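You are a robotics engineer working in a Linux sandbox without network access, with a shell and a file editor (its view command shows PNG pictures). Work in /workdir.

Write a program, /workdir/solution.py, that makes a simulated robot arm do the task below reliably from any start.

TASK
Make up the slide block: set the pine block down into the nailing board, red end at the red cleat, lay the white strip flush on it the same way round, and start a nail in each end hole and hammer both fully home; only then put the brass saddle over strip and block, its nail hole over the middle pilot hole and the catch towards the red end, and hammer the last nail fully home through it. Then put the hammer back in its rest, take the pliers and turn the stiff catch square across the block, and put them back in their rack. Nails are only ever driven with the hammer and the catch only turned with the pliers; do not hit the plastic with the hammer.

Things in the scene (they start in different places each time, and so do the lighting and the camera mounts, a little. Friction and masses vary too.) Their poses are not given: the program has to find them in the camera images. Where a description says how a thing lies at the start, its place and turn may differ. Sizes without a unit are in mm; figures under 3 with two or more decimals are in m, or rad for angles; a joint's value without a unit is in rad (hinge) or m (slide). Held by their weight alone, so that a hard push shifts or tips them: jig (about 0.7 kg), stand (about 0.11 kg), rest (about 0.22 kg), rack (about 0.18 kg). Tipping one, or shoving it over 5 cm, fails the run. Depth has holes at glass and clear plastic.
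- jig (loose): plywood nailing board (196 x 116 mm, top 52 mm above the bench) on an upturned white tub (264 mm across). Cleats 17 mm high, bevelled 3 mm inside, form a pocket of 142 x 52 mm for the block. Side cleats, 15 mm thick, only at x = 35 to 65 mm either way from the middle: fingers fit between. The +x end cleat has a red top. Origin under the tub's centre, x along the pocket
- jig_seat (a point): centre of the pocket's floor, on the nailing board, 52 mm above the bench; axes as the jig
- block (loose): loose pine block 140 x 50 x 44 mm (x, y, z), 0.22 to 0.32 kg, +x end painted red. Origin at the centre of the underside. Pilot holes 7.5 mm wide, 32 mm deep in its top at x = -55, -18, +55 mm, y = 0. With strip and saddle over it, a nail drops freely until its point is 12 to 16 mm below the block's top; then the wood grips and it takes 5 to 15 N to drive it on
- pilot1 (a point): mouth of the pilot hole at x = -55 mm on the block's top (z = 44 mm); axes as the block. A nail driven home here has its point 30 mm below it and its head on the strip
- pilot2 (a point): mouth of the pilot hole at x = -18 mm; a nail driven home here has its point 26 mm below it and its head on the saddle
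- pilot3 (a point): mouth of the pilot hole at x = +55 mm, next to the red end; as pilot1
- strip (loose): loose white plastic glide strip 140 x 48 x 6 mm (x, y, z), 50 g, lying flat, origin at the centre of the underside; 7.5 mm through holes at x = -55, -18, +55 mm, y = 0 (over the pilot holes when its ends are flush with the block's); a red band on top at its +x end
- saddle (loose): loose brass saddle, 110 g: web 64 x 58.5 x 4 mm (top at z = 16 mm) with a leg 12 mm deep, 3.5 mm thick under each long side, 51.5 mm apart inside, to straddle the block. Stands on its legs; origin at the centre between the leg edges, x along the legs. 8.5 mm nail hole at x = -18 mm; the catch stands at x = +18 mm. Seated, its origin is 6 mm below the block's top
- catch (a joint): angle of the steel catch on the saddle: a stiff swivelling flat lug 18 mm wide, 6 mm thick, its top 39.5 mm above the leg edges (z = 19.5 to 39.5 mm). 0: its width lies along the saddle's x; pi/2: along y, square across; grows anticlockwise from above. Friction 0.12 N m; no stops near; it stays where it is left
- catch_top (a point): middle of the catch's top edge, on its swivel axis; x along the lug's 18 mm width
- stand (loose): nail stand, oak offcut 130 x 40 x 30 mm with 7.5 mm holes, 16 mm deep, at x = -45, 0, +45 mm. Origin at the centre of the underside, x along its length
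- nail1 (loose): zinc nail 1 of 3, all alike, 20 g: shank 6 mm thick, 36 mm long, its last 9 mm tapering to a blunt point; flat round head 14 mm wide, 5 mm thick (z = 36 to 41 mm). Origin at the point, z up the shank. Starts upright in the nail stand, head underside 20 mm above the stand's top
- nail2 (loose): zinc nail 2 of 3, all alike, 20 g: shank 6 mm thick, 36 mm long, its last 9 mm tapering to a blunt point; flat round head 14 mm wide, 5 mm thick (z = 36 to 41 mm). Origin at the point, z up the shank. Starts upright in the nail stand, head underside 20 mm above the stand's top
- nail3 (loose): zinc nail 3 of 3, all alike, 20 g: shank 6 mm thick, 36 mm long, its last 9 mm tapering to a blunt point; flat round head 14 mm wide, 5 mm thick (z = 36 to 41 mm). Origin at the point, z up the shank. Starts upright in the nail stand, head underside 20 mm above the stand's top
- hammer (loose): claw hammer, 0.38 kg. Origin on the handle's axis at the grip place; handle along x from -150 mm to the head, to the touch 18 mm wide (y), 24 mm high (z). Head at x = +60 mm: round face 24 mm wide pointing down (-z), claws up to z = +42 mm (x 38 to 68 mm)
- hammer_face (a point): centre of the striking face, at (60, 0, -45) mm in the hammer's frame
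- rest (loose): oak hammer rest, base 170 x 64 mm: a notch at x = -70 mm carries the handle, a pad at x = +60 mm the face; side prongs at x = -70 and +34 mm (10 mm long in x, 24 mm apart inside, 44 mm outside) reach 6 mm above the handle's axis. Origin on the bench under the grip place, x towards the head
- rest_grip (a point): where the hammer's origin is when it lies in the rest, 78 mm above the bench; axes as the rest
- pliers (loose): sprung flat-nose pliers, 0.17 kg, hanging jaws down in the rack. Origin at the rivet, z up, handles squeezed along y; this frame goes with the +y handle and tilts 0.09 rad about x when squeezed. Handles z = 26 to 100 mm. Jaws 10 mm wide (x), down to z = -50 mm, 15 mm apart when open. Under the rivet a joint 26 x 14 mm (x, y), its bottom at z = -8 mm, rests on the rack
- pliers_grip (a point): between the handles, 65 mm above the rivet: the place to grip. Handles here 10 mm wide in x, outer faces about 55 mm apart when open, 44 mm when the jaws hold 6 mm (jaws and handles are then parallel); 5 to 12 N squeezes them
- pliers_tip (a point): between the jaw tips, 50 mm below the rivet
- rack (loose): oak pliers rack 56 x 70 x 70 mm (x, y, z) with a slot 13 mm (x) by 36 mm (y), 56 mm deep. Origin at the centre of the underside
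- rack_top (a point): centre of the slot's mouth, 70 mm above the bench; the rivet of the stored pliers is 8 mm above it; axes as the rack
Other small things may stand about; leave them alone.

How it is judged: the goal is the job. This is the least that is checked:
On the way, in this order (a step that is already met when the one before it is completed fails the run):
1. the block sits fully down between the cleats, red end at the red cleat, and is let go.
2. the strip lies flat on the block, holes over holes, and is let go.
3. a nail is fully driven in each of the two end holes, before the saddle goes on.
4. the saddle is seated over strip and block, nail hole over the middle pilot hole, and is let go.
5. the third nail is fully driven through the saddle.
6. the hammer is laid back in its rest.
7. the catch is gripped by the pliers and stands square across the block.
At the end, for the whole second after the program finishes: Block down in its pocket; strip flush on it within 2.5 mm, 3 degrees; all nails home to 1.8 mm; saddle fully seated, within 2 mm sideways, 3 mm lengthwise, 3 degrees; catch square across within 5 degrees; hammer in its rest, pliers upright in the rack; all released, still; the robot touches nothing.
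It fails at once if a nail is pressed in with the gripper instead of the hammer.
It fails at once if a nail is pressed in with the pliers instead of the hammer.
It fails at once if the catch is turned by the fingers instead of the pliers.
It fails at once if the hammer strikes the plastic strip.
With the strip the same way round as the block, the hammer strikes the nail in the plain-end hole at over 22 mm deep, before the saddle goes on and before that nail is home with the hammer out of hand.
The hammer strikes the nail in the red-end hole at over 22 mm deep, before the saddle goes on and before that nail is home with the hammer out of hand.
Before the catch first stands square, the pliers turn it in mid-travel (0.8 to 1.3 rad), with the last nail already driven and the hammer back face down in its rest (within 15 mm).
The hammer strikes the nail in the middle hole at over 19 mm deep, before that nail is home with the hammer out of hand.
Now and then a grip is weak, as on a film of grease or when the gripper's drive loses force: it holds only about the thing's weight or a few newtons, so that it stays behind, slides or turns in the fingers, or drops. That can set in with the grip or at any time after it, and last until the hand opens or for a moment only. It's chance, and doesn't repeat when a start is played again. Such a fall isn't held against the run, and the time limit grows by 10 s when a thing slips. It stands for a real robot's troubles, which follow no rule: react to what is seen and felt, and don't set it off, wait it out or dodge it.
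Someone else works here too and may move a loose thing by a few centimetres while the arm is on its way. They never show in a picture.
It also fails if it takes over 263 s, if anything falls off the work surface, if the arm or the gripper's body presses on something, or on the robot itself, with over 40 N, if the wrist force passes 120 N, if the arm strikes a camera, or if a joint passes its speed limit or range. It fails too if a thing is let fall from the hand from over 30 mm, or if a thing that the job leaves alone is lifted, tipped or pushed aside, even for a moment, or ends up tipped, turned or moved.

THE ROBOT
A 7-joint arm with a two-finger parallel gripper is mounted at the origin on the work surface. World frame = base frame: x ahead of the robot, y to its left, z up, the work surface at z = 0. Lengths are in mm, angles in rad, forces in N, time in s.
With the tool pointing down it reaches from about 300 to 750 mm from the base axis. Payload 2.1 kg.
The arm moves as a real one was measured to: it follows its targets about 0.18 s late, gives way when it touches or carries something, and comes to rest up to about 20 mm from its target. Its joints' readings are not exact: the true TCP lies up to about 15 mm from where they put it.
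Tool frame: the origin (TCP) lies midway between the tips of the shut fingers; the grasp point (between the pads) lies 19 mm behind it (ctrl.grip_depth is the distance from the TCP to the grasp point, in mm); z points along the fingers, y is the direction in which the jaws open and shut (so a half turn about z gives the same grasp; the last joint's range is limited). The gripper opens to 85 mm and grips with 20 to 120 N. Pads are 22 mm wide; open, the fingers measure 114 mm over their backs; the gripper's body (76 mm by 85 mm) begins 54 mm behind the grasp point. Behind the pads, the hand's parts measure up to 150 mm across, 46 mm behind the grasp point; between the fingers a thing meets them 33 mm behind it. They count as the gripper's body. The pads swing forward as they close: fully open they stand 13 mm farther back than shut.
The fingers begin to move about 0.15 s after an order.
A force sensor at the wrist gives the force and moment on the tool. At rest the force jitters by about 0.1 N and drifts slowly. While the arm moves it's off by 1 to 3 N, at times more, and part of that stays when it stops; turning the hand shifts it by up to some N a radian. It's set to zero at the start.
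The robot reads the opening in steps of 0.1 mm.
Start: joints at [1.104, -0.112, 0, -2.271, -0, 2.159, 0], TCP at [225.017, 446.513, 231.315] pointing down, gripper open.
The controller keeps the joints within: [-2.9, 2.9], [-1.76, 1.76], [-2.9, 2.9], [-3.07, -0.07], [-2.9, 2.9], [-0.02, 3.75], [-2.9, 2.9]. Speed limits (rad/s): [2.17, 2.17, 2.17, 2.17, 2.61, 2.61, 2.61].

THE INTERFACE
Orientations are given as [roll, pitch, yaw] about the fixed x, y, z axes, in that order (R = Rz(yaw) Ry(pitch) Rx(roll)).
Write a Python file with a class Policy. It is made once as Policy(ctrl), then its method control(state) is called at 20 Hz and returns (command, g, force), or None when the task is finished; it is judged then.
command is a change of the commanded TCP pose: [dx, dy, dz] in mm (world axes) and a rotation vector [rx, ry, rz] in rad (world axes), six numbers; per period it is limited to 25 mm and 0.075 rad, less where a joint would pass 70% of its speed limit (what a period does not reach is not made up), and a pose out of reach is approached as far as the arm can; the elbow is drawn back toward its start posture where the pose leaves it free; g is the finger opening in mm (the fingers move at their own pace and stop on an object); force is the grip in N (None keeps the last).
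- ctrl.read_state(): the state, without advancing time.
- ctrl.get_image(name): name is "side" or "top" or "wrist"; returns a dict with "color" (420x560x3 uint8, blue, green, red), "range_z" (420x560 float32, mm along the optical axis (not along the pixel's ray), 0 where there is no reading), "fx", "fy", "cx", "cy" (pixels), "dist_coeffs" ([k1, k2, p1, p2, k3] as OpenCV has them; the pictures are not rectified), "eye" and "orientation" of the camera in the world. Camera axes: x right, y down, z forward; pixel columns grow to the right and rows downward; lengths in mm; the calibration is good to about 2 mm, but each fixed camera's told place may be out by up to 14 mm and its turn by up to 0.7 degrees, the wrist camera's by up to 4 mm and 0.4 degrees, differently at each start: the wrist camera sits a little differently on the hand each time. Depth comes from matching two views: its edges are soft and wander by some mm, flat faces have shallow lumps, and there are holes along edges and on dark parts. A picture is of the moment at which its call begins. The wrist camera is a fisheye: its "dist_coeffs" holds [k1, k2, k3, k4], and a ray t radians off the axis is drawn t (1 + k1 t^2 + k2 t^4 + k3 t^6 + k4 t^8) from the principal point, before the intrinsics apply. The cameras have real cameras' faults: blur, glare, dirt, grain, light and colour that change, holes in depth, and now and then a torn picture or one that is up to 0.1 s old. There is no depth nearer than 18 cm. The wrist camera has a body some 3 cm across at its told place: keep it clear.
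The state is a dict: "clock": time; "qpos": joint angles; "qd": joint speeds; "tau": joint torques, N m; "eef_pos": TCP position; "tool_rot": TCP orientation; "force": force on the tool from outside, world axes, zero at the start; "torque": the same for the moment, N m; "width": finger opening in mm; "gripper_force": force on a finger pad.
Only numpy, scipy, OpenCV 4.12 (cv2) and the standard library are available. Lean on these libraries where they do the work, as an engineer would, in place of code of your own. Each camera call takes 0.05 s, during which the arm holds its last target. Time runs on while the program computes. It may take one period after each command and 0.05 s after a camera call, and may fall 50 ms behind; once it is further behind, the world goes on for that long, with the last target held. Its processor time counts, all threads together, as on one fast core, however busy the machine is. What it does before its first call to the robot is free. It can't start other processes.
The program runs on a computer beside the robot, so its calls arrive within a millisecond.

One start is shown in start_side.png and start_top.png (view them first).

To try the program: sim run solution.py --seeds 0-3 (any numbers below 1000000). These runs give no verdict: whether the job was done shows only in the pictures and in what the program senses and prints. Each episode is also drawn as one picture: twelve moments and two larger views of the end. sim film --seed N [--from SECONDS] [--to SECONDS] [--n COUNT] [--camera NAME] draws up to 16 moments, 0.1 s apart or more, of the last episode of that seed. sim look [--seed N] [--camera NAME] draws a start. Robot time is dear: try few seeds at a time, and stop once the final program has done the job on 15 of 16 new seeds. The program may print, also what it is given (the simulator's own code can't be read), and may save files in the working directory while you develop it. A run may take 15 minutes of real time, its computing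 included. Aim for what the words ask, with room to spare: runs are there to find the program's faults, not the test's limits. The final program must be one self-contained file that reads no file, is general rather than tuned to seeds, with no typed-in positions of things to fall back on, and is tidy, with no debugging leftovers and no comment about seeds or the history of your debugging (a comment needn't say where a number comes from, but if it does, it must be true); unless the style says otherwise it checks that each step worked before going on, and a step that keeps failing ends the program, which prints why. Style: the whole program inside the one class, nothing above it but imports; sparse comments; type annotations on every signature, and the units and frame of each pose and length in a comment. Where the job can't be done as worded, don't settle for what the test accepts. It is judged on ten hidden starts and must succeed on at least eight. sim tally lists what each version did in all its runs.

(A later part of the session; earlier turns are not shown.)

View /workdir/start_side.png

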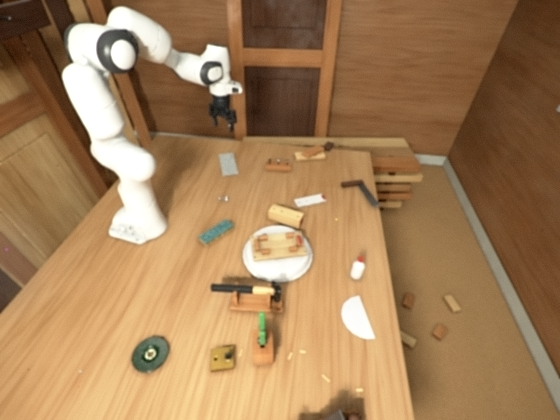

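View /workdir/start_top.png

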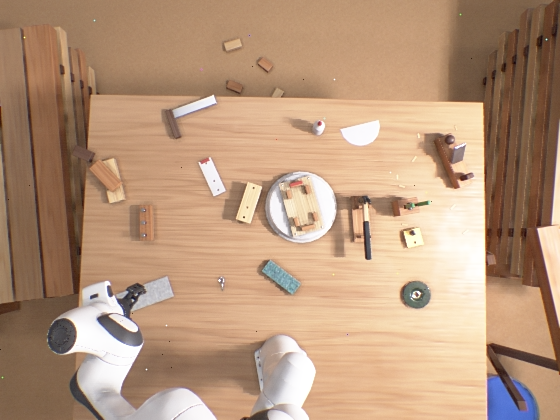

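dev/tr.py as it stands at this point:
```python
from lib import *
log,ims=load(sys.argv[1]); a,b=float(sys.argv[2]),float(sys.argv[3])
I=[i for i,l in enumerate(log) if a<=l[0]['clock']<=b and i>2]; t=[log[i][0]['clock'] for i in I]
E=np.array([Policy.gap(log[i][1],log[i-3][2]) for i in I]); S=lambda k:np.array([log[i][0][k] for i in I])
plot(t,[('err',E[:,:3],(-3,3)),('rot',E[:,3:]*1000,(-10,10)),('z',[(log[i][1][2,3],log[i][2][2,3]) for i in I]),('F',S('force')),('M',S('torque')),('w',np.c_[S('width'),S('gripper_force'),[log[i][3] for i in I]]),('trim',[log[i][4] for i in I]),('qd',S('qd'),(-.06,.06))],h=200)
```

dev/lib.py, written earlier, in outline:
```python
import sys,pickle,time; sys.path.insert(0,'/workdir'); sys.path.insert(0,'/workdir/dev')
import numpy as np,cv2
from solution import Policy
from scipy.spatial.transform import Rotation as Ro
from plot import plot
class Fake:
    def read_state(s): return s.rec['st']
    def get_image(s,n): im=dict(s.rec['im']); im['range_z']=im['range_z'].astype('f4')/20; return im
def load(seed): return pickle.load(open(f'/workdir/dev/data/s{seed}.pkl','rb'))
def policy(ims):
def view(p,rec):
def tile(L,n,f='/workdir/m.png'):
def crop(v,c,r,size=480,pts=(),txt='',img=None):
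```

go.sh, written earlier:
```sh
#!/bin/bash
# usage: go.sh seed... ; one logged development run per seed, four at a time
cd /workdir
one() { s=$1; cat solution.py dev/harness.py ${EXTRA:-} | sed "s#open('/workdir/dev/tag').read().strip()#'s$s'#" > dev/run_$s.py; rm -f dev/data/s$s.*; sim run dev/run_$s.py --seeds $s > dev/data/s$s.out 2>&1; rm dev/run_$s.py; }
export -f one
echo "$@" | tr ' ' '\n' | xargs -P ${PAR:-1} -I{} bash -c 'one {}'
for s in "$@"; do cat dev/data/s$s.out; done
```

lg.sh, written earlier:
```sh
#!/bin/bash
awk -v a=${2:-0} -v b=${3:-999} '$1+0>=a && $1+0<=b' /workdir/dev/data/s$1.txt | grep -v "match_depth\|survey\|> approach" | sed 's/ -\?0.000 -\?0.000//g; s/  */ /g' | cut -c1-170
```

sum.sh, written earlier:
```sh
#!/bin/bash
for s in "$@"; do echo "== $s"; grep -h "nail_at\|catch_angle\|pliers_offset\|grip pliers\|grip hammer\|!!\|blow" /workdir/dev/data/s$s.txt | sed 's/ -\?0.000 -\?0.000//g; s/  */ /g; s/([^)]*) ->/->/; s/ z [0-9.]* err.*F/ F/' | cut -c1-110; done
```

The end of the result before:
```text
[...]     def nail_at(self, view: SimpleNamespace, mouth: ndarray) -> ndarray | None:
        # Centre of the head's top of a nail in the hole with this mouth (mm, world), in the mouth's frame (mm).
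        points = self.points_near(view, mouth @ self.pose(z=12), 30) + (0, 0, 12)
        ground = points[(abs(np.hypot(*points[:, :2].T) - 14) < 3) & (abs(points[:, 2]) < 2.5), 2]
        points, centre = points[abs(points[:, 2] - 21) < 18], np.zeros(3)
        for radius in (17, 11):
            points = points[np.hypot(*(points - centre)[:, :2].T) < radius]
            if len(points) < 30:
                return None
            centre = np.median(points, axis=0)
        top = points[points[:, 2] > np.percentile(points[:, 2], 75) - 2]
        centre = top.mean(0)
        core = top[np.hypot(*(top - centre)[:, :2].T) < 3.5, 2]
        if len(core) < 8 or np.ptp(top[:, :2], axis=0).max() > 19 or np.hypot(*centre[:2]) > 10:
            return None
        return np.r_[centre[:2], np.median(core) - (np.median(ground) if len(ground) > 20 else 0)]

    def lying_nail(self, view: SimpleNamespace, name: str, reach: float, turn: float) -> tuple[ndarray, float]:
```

```bash
cd /workdir && cp solution.py dev/sol_e.py && cat > dev/fin.sh <<'E'
#!/bin/bash
cd /workdir
echo "$@" | tr ' ' '\n' | xargs -P 4 -I{} sh -c 'sim run solution.py --seeds {} > dev/data/f{}.out 2>&1'
for s in "$@"; do grep -v "^1 run" dev/data/f$s.out | sed 's/(forces smoothed.*limit)//'; done
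E
chmod +x dev/fin.sh; dev/go.sh 203 > /tmp/g203.txt & cd /workdir && dev/fin.sh 204 205 206; wait; cat /tmp/g203.txt; dev/sum.sh 203
```

```text
seed 204: ran (170.37 s, 0.57 s of it while the program computed)
  peaks : {'wrist_N': 23.19, 'joint_speed': 0.57}
  printed:
    seat_block, try 1: the block slides in the fingers
    hammer_home, try 1: the grip on the hammer is weak
    stow, try 1: the pliers will not go down
seed 204 drawn, picture: /workdir/pics/film_44_204.png
seed 205: ran (157.84 s, 0.54 s of it while the program computed)
  peaks : {'wrist_N': 25.13, 'joint_speed': 0.6}; upsets: ['block was moved 21 mm at 8.6 s']
seed 205 drawn, picture: /workdir/pics/film_43_205.png
seed 206: ran (155.12 s, 0.72 s of it while the program computed)
  peaks : {'wrist_N': 24.74, 'joint_speed': 0.65}; upsets: ['block was moved 22 mm at 9.1 s']
seed 206 drawn, picture: /workdir/pics/film_45_206.png
seed 203: ran (187.82 s, 0.72 s of it while the program computed)
  peaks (forces smoothed over 0.04 s; joint_speed as a share of its limit): {'wrist_N': 31.66, 'joint_speed': 0.53}; upsets: ['block was moved 23 mm at 10.8 s']
  printed:
    seat_block, try 1: the grip on the block is weak
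    start_nail, try 1: the grip on the nail2 is weak
    stow, try 1: the pliers will not go down
    stow, try 2: the pliers will not go down
    stow, try 3: the pliers will not go down
    stow, try 4: the pliers will not go down
    stow, try 5: the pliers will not go down
    Stopped: stow keeps failing: the pliers will not go down
seed 203 drawn, picture: /workdir/pics/film_46_203.png
1 run
== 203
 16.04 !! pick the grip on the block is weak
 16.04 !! fetch the grip on the block is weak
 16.04 !! carry the grip on the block is weak
 16.04 !! seat_block the grip on the block is weak
 41.09 nail_at -> [-0.64 0.03 24.85]
 49.84 nail_at -> [-0.45 4.87 14.31]
 52.24 nail_at -> [-0.99 -0.29 24.7 ]
 55.09 !! pick the grip on the nail2 is weak
 55.09 !! nail_from_stand the grip on the nail2 is weak
 55.09 !! start_nail the grip on the nail2 is weak
 56.79 nail_at -> [ 0.94 -1.63 24.74]
 65.34 nail_at -> [ 1.82 6.08 14.17]
 69.89 grip hammer [-14.40 0.57 16.75 | -0.000 0.004 -0.003] 1.13
 72.84 grip hammer [-15.39 0.68 18.03 | -0.000 -0.017 -0.001] 2.67
 72.84 nail_at -> [ 0.36 3.42 14.77]
 72.84 nail_at -> [ 1.44 5.34 14.1 ]
 76.19 blow -> 2.47 F [-0.73 0.49 -2.81] w 16.1 117.4
 77.29 blow -> -0.543 F [ 0.08 1.21 -0.55] w 16.1 118.5
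 81.09 blow -> 2.72 F [ 0.28 0.4 -2.42] w 16.1 118.4
 82.19 blow -> -0.818 F [-0.05 0.83 -1.52] w 16.1 118.8
 83.89 grip hammer [-13.29 0.79 19.25 | -0.000 -0.041 -0.003] 3.62
 83.89 nail_at -> [0.61 0.69 5.41]
 83.89 nail_at -> [0.86 1.83 4.72]
 86.29 grip hammer [-14.31 1.04 18.44 | -0.000 -0.043 0.000] 1.53
106.44 nail_at -> [-2.16 -0.04 24.66]
115.34 nail_at -> [-0.32 2.39 10.38]
119.84 grip hammer [-15.01 1.12 18.06 | -0.000 -0.010 0.001] 2.84
122.74 grip hammer [-15.91 0.84 18.79 | -0.000 -0.025 0.000] 1.91
122.74 nail_at -> [-0.1 2.47 10.47]
125.89 blow -> 2.86 F [-0.32 1.33 -1.96] w 16.1 117.5
126.89 blow -> 1.32 F [-2.22 1.3 6.72] w 16.1 118.9
129.04 grip hammer [-13.76 1.01 20.58 | 0.000 -0.026 -0.001] 2.92
129.04 nail_at -> [0.38 0.35 5.25]
131.44 grip hammer [-14.98 1.14 19.56 | -0.000 -0.031 0.002] 1.88
137.24 pliers_offset -> [-0.51 -0.73 0.3 ]
140.09 pliers_offset -> [-0.83 -0.18 -0.2 ]
140.09 grip pliers [-0.83 0.00 -54.35 | 0.000 0.003 0.000] 0.307
142.64 pliers_offset -> [-1.37 0.4 0.08]
142.64 grip pliers [-0.86 -0.00 -54.27 | 0.000 0.003 0.000] 0.0908
142.64 catch_angle -> 0.192
152.29 pliers_offset -> [-0.88 -0.65 -0.16]
152.29 grip pliers [-0.65 -0.00 -54.43 | 0.000 0.003 0.000] 0.267
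152.29 catch_angle -> 1.61
154.79 pliers_offset -> [-1.35 -0.14 0.42]
154.79 grip pliers [-0.67 -0.00 -54.01 | 0.000 0.003 0.000] 0.426
159.39 !! stow the pliers will not go down
160.34 pliers_offset -> [-3.52 0.01 1.29]
160.34 grip pliers [-1.79 0.00 -52.71 | 0.000 0.003 0.000] 1.71
161.44 pliers_offset -> [-1.52 -0.03 0.19]
161.44 grip pliers [-1.90 0.00 -52.52 | 0.000 0.003 0.000] 0.22
166.14 !! stow the pliers will not go down
166.14 !! recover the pliers will not go down
167.09 pliers_offset -> [-2.68 0.03 0.89]
167.09 grip pliers [-2.58 0.00 -51.63 | 0.000 0.003 0.000] 1.12
168.14 pliers_offset -> [-1.2 0.6 0.64]
168.14 grip pliers [-2.54 0.00 -50.99 | 0.000 0.003 0.000] 0.644
173.04 !! stow the pliers will not go down
173.04 !! recover the pliers will not go down
173.99 pliers_offset -> [-1.47 0.49 1.78]
173.99 grip pliers [-2.62 0.00 -49.21 | 0.000 0.003 0.000] 1.79
175.04 pliers_offset -> [-1.55 0.42 -0.3 ]
175.04 grip pliers [-2.74 0.00 -49.51 | 0.000 0.003 0.000] 0.324
179.74 !! stow the pliers will not go down
179.74 !! recover the pliers will not go down
180.69 pliers_offset -> [-2.28 1.12 -0.02]
180.69 grip pliers [-3.24 0.00 -49.53 | 0.000 0.003 0.000] 0.492
181.69 pliers_offset -> [-1.77 0.94 0.86]
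181.69 grip pliers [-3.47 0.00 -48.66 | 0.000 0.003 0.000] 0.895
186.39 !! stow the pliers will not go down
186.39 !! recover the pliers will not go down
```

```bash
cd /workdir && dev/lg.sh 203 134 190 | grep -v "> \|look\|(saddle\|(strip\|(jig"; python3 dev/tr.py 203 154.5 167; sim film --seed 203 --from 155.5 --to 159.5 --n 8 --camera wrist
```

View /workdir/m.png

```text
137.24 choose pliers ([0.00 0.00 56.00 | 0.000] 55) room 50.9
140.09 grip pliers [-0.83 0.00 -54.35 | 0.000 0.003 0.000] 0.307
142.64 grip pliers [-0.86 -0.00 -54.27 | 0.000 0.003 0.000] 0.0908
152.29 grip pliers [-0.65 -0.00 -54.43 | 0.000 0.003 0.000] 0.267
154.79 grip pliers [-0.67 -0.00 -54.01 | 0.000 0.003 0.000] 0.426
159.39 !! stow the pliers will not go down
160.34 grip pliers [-1.79 0.00 -52.71 | 0.000 0.003 0.000] 1.71
161.44 grip pliers [-1.90 0.00 -52.52 | 0.000 0.003 0.000] 0.22
166.14 !! stow the pliers will not go down
166.14 !! recover the pliers will not go down
167.09 grip pliers [-2.58 0.00 -51.63 | 0.000 0.003 0.000] 1.12
168.14 grip pliers [-2.54 0.00 -50.99 | 0.000 0.003 0.000] 0.644
173.04 !! stow the pliers will not go down
173.04 !! recover the pliers will not go down
173.99 grip pliers [-2.62 0.00 -49.21 | 0.000 0.003 0.000] 1.79
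175.04 grip pliers [-2.74 0.00 -49.51 | 0.000 0.003 0.000] 0.324
179.74 !! stow the pliers will not go down
179.74 !! recover the pliers will not go down
180.69 grip pliers [-3.24 0.00 -49.53 | 0.000 0.003 0.000] 0.492
181.69 grip pliers [-3.47 0.00 -48.66 | 0.000 0.003 0.000] 0.895
186.39 !! stow the pliers will not go down
186.39 !! recover the pliers will not go down
picture: /workdir/pics/part_8_203.png
```

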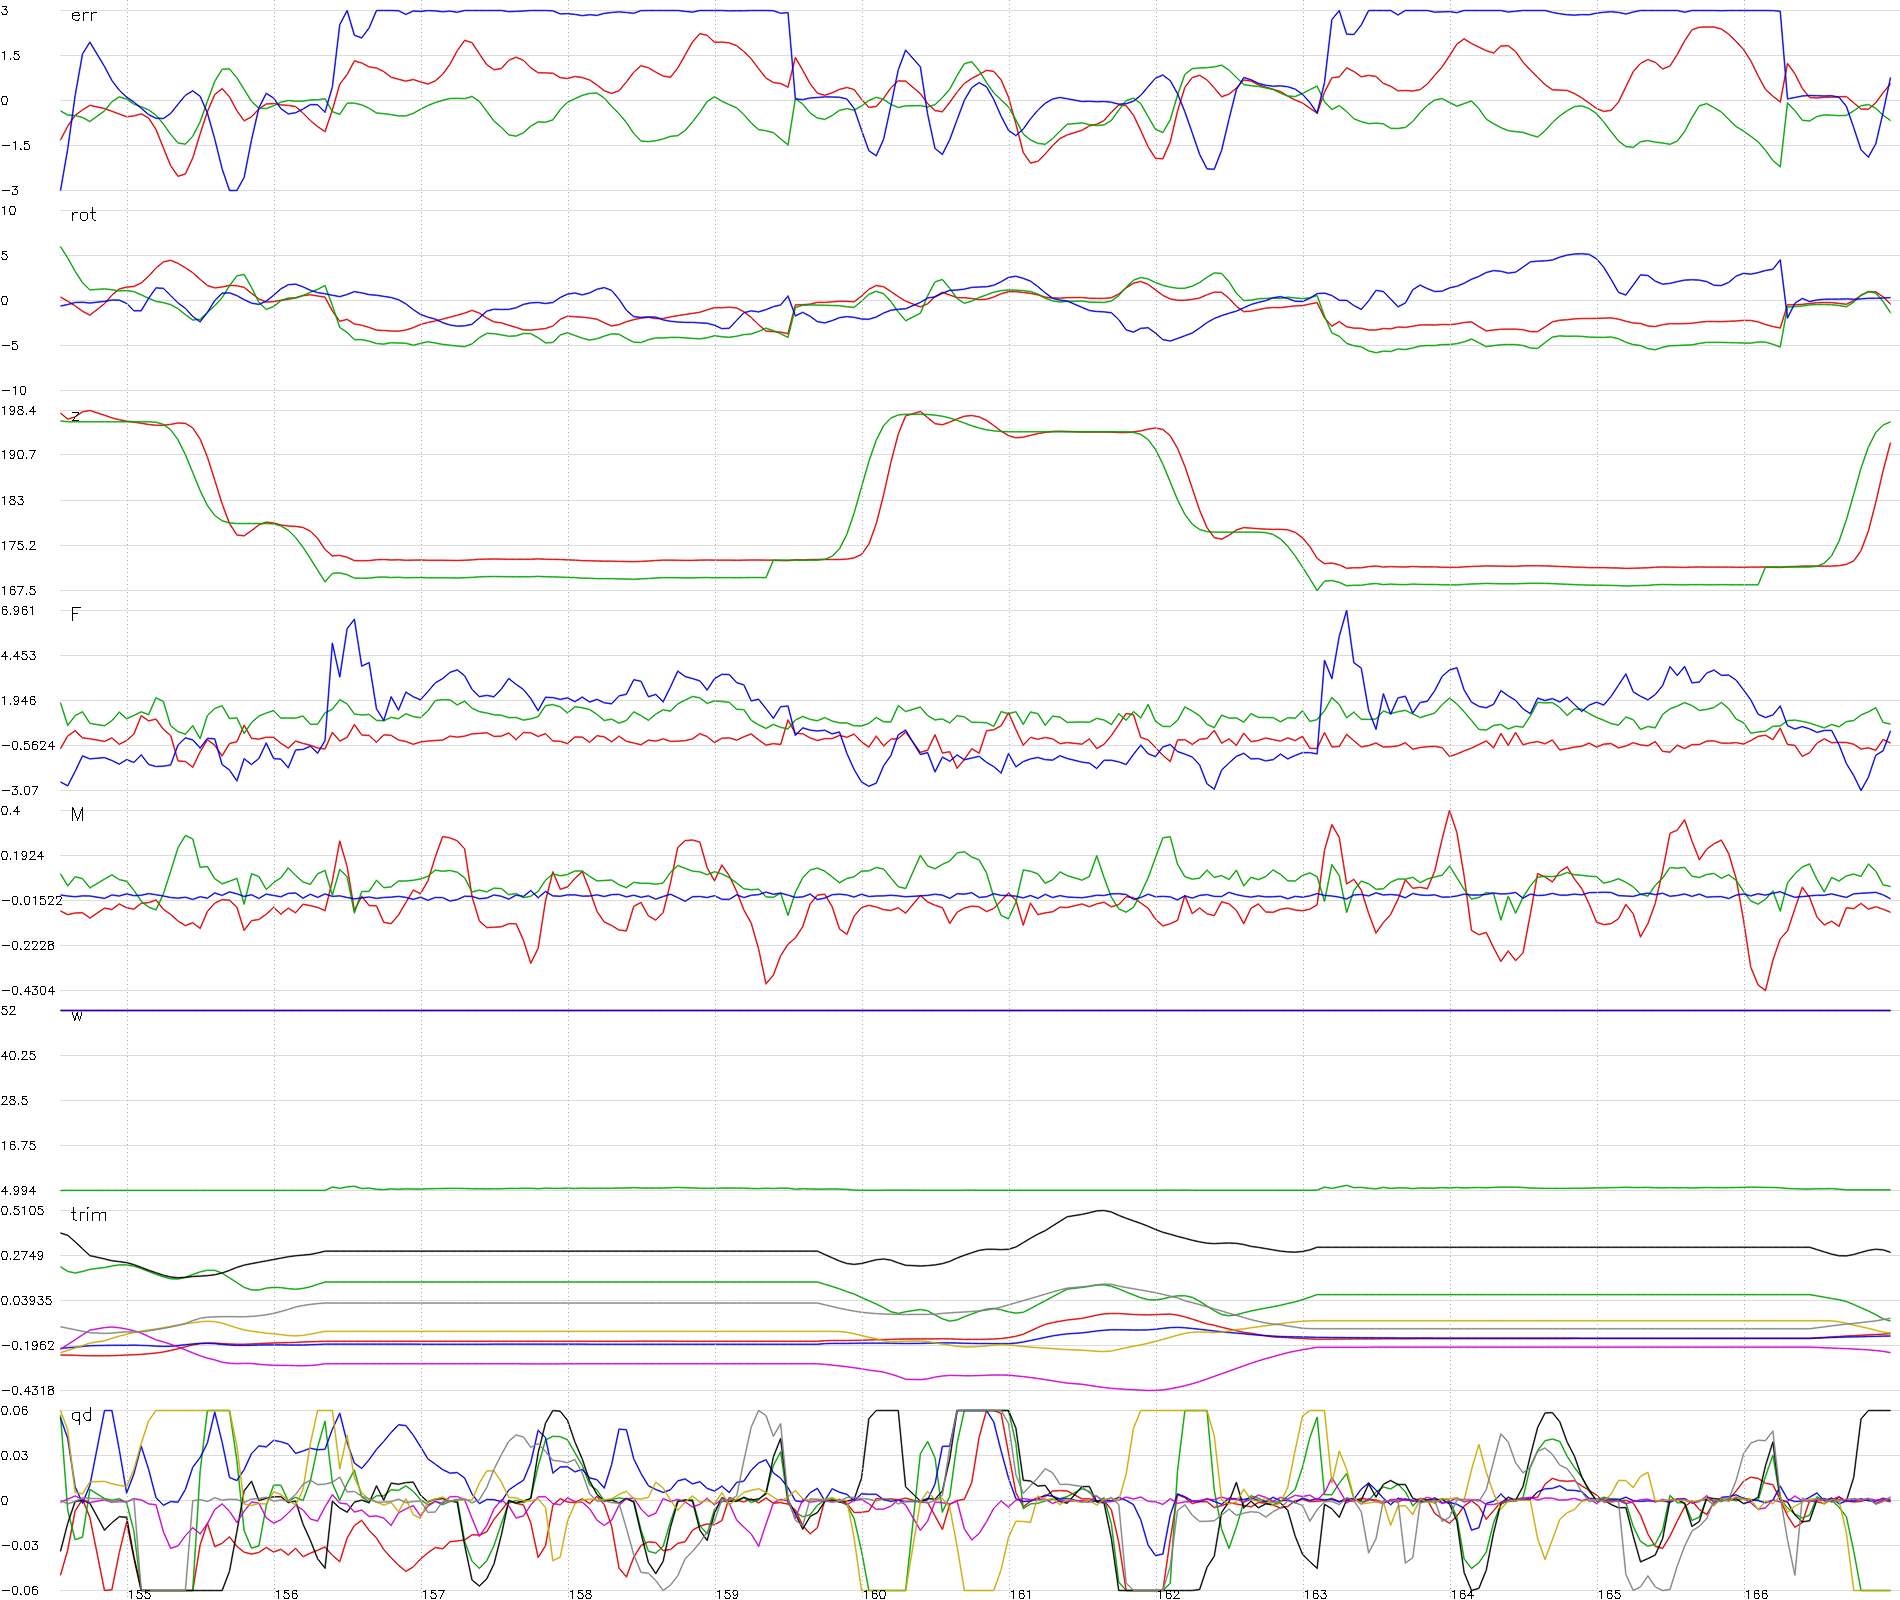

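```bash
cd /workdir && awk '$1+0>=134' dev/data/s203.txt | grep "look.*\(stow\|holder\)\|(rack\|feel_in" | sed 's/ -\?0.000 -\?0.000//g; s/  */ /g' | cut -c1-150; cat > dev/r1.py <<'E'
from lib import *
out=[]
for a in sys.argv[1:]:
    s,i=a.split(':'); log,ims=load(s); p=policy(ims)
    R=[r for r in ims if r['tag'].endswith('stow/approach') and r['held']=='pliers']
    v=view(p,R[int(i)]); T,sc=p.find(v,'rack',p.places['rack'],72,.5); S=T@p.pose(0,0,70)
    g=np.dstack([*np.meshgrid(np.linspace(-45,45,450),np.linspace(-45,45,450)),np.zeros((450,450))])[...,[1,0,2]]
    px=p.project(v,p.apply(S,g)); im=p.sample(v.color,px); lo,hi=np.percentile(im,(1,99)); im=np.clip((im-lo)/(hi-lo)*255,0,255).astype('u1'); h=p.sample(v.height,np.rint(px))[...,0]
    d=cv2.applyColorMap(np.nan_to_num(np.clip((h-50)/28*255,0,255)).astype('u1'),cv2.COLORMAP_JET); d[np.isnan(h)]=0
    for I in (im,d):
        for hx,hy in ((28,35),(6.5,18)): cv2.rectangle(I,(int((45-hy)*5),int((45-hx)*5)),(int((45+hy)*5),int((45+hx)*5)),(0,255,0))
    cv2.putText(im,a,(4,16),0,.6,(0,0,255),2); out+=[im,d]
tile(out,4,'/workdir/m.png')
E
python3 dev/r1.py 203:0 203:1 100:0 101:0 102:0 103:0
```

View /workdir/m.png

```text
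135.49 #52 look stow/in_holder/approach
135.49 > approach (rack [46.00 0.00 205.00 | 0.000])
137.24 #53 look turn_catch/take_tool/in_holder/approach
137.24 match_depth (rack [479.43 -346.36 0.00 | 0.268]) -> ([479.43 -346.36 0.00 | 0.280] 0.998)
137.24 match_edges (rack [479.43 -346.36 0.00 | 0.280]) -> ([479.07 -346.75 0.00 | 0.252] 0.824)
137.24 find (rack) -> ([479.07 -346.75 0.00 | 0.252] 0.998)
152.29 > approach (rack [35.48 0.00 196.43 | 0.000 -0.003 -0.000])
154.79 #71 look stow/approach
154.79 match_depth (rack [479.07 -346.75 0.00 | 0.252]) -> ([479.07 -346.75 0.00 | 0.262] 1)
154.79 match_edges (rack [479.07 -346.75 0.00 | 0.262]) -> ([478.42 -347.74 0.00 | 0.250] 0.767)
154.79 find (rack) -> ([478.42 -347.74 0.00 | 0.250] 1)
159.39 feel_in ([478.42 -347.74 78.00 | 0.250] 40 3 (4 1)) -> False z 172.73 err [0. 0. 0.] [0. 0. 0.] F [-0.46 0.61 0.96] w 52.0 5.5
160.34 > approach (rack [36.62 -0.00 194.72 | 0.000 -0.003 -0.000])
161.44 #73 look recover/stow/approach
161.44 match_depth (rack [478.42 -347.74 0.00 | 0.250]) -> ([478.42 -347.74 0.00 | 0.265] 1)
161.44 match_edges (rack [478.42 -347.74 0.00 | 0.265]) -> ([477.94 -347.39 0.00 | 0.252] 0.9)
161.44 find (rack) -> ([477.94 -347.39 0.00 | 0.252] 1)
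166.14 feel_in ([477.94 -347.39 78.00 | 0.252] 40 3 (4 1)) -> False z 171.54 err [0. 0. 0.] [0. 0. 0.] F [0.01 0.23 1. ] w 52.0 5.8
167.09 > approach (rack [37.42 -0.00 193.64 | 0.000 -0.003 -0.000])
168.14 #75 look recover/stow/approach
168.14 match_depth (rack [477.94 -347.39 0.00 | 0.252]) -> ([477.94 -347.39 0.00 | 0.253] 0.987)
168.14 match_edges (rack [477.94 -347.39 0.00 | 0.253]) -> ([477.65 -347.55 0.00 | 0.250] 0.9)
168.14 find (rack) -> ([477.65 -347.55 0.00 | 0.250] 0.987)
173.04 feel_in ([477.65 -347.55 78.00 | 0.250] 40 3 (4 1)) -> False z 170.71 err [0. 0. 0.] [0. 0. 0.] F [-0.7 0.95 1.58] w 52.0 6.0
173.99 > approach (rack [37.47 -0.00 191.22 | 0.000 -0.003 -0.000])
175.04 #77 look recover/stow/approach
175.04 match_depth (rack [477.65 -347.55 0.00 | 0.250]) -> ([477.65 -347.55 0.00 | 0.265] 1)
175.04 match_edges (rack [477.65 -347.55 0.00 | 0.265]) -> ([477.58 -347.33 0.00 | 0.252] 0.833)
175.04 find (rack) -> ([477.58 -347.33 0.00 | 0.252] 1)
179.74 feel_in ([477.58 -347.33 78.00 | 0.252] 40 3 (4 1)) -> False z 170.36 err [0. 0. 0.] [0. 0. 0.] F [-1.03 1.24 1.59] w 52.0 6.4
180.69 > approach (rack [38.08 -0.00 191.54 | 0.000 -0.003 -0.000])
181.69 #79 look recover/stow/approach
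181.69 match_depth (rack [477.58 -347.33 0.00 | 0.252]) -> ([478.03 -347.33 0.00 | 0.269] 1)
181.69 match_edges (rack [478.03 -347.33 0.00 | 0.269]) -> ([477.57 -347.21 0.00 | 0.249] 0.833)
181.69 find (rack) -> ([477.57 -347.21 0.00 | 0.249] 1)
186.39 feel_in ([477.57 -347.21 78.00 | 0.249] 40 3 (4 1)) -> False z 169.79 err [0. 0. 0.] [0. 0. 0.] F [-0.45 1.17 1.71] w 52.0 6.4
```

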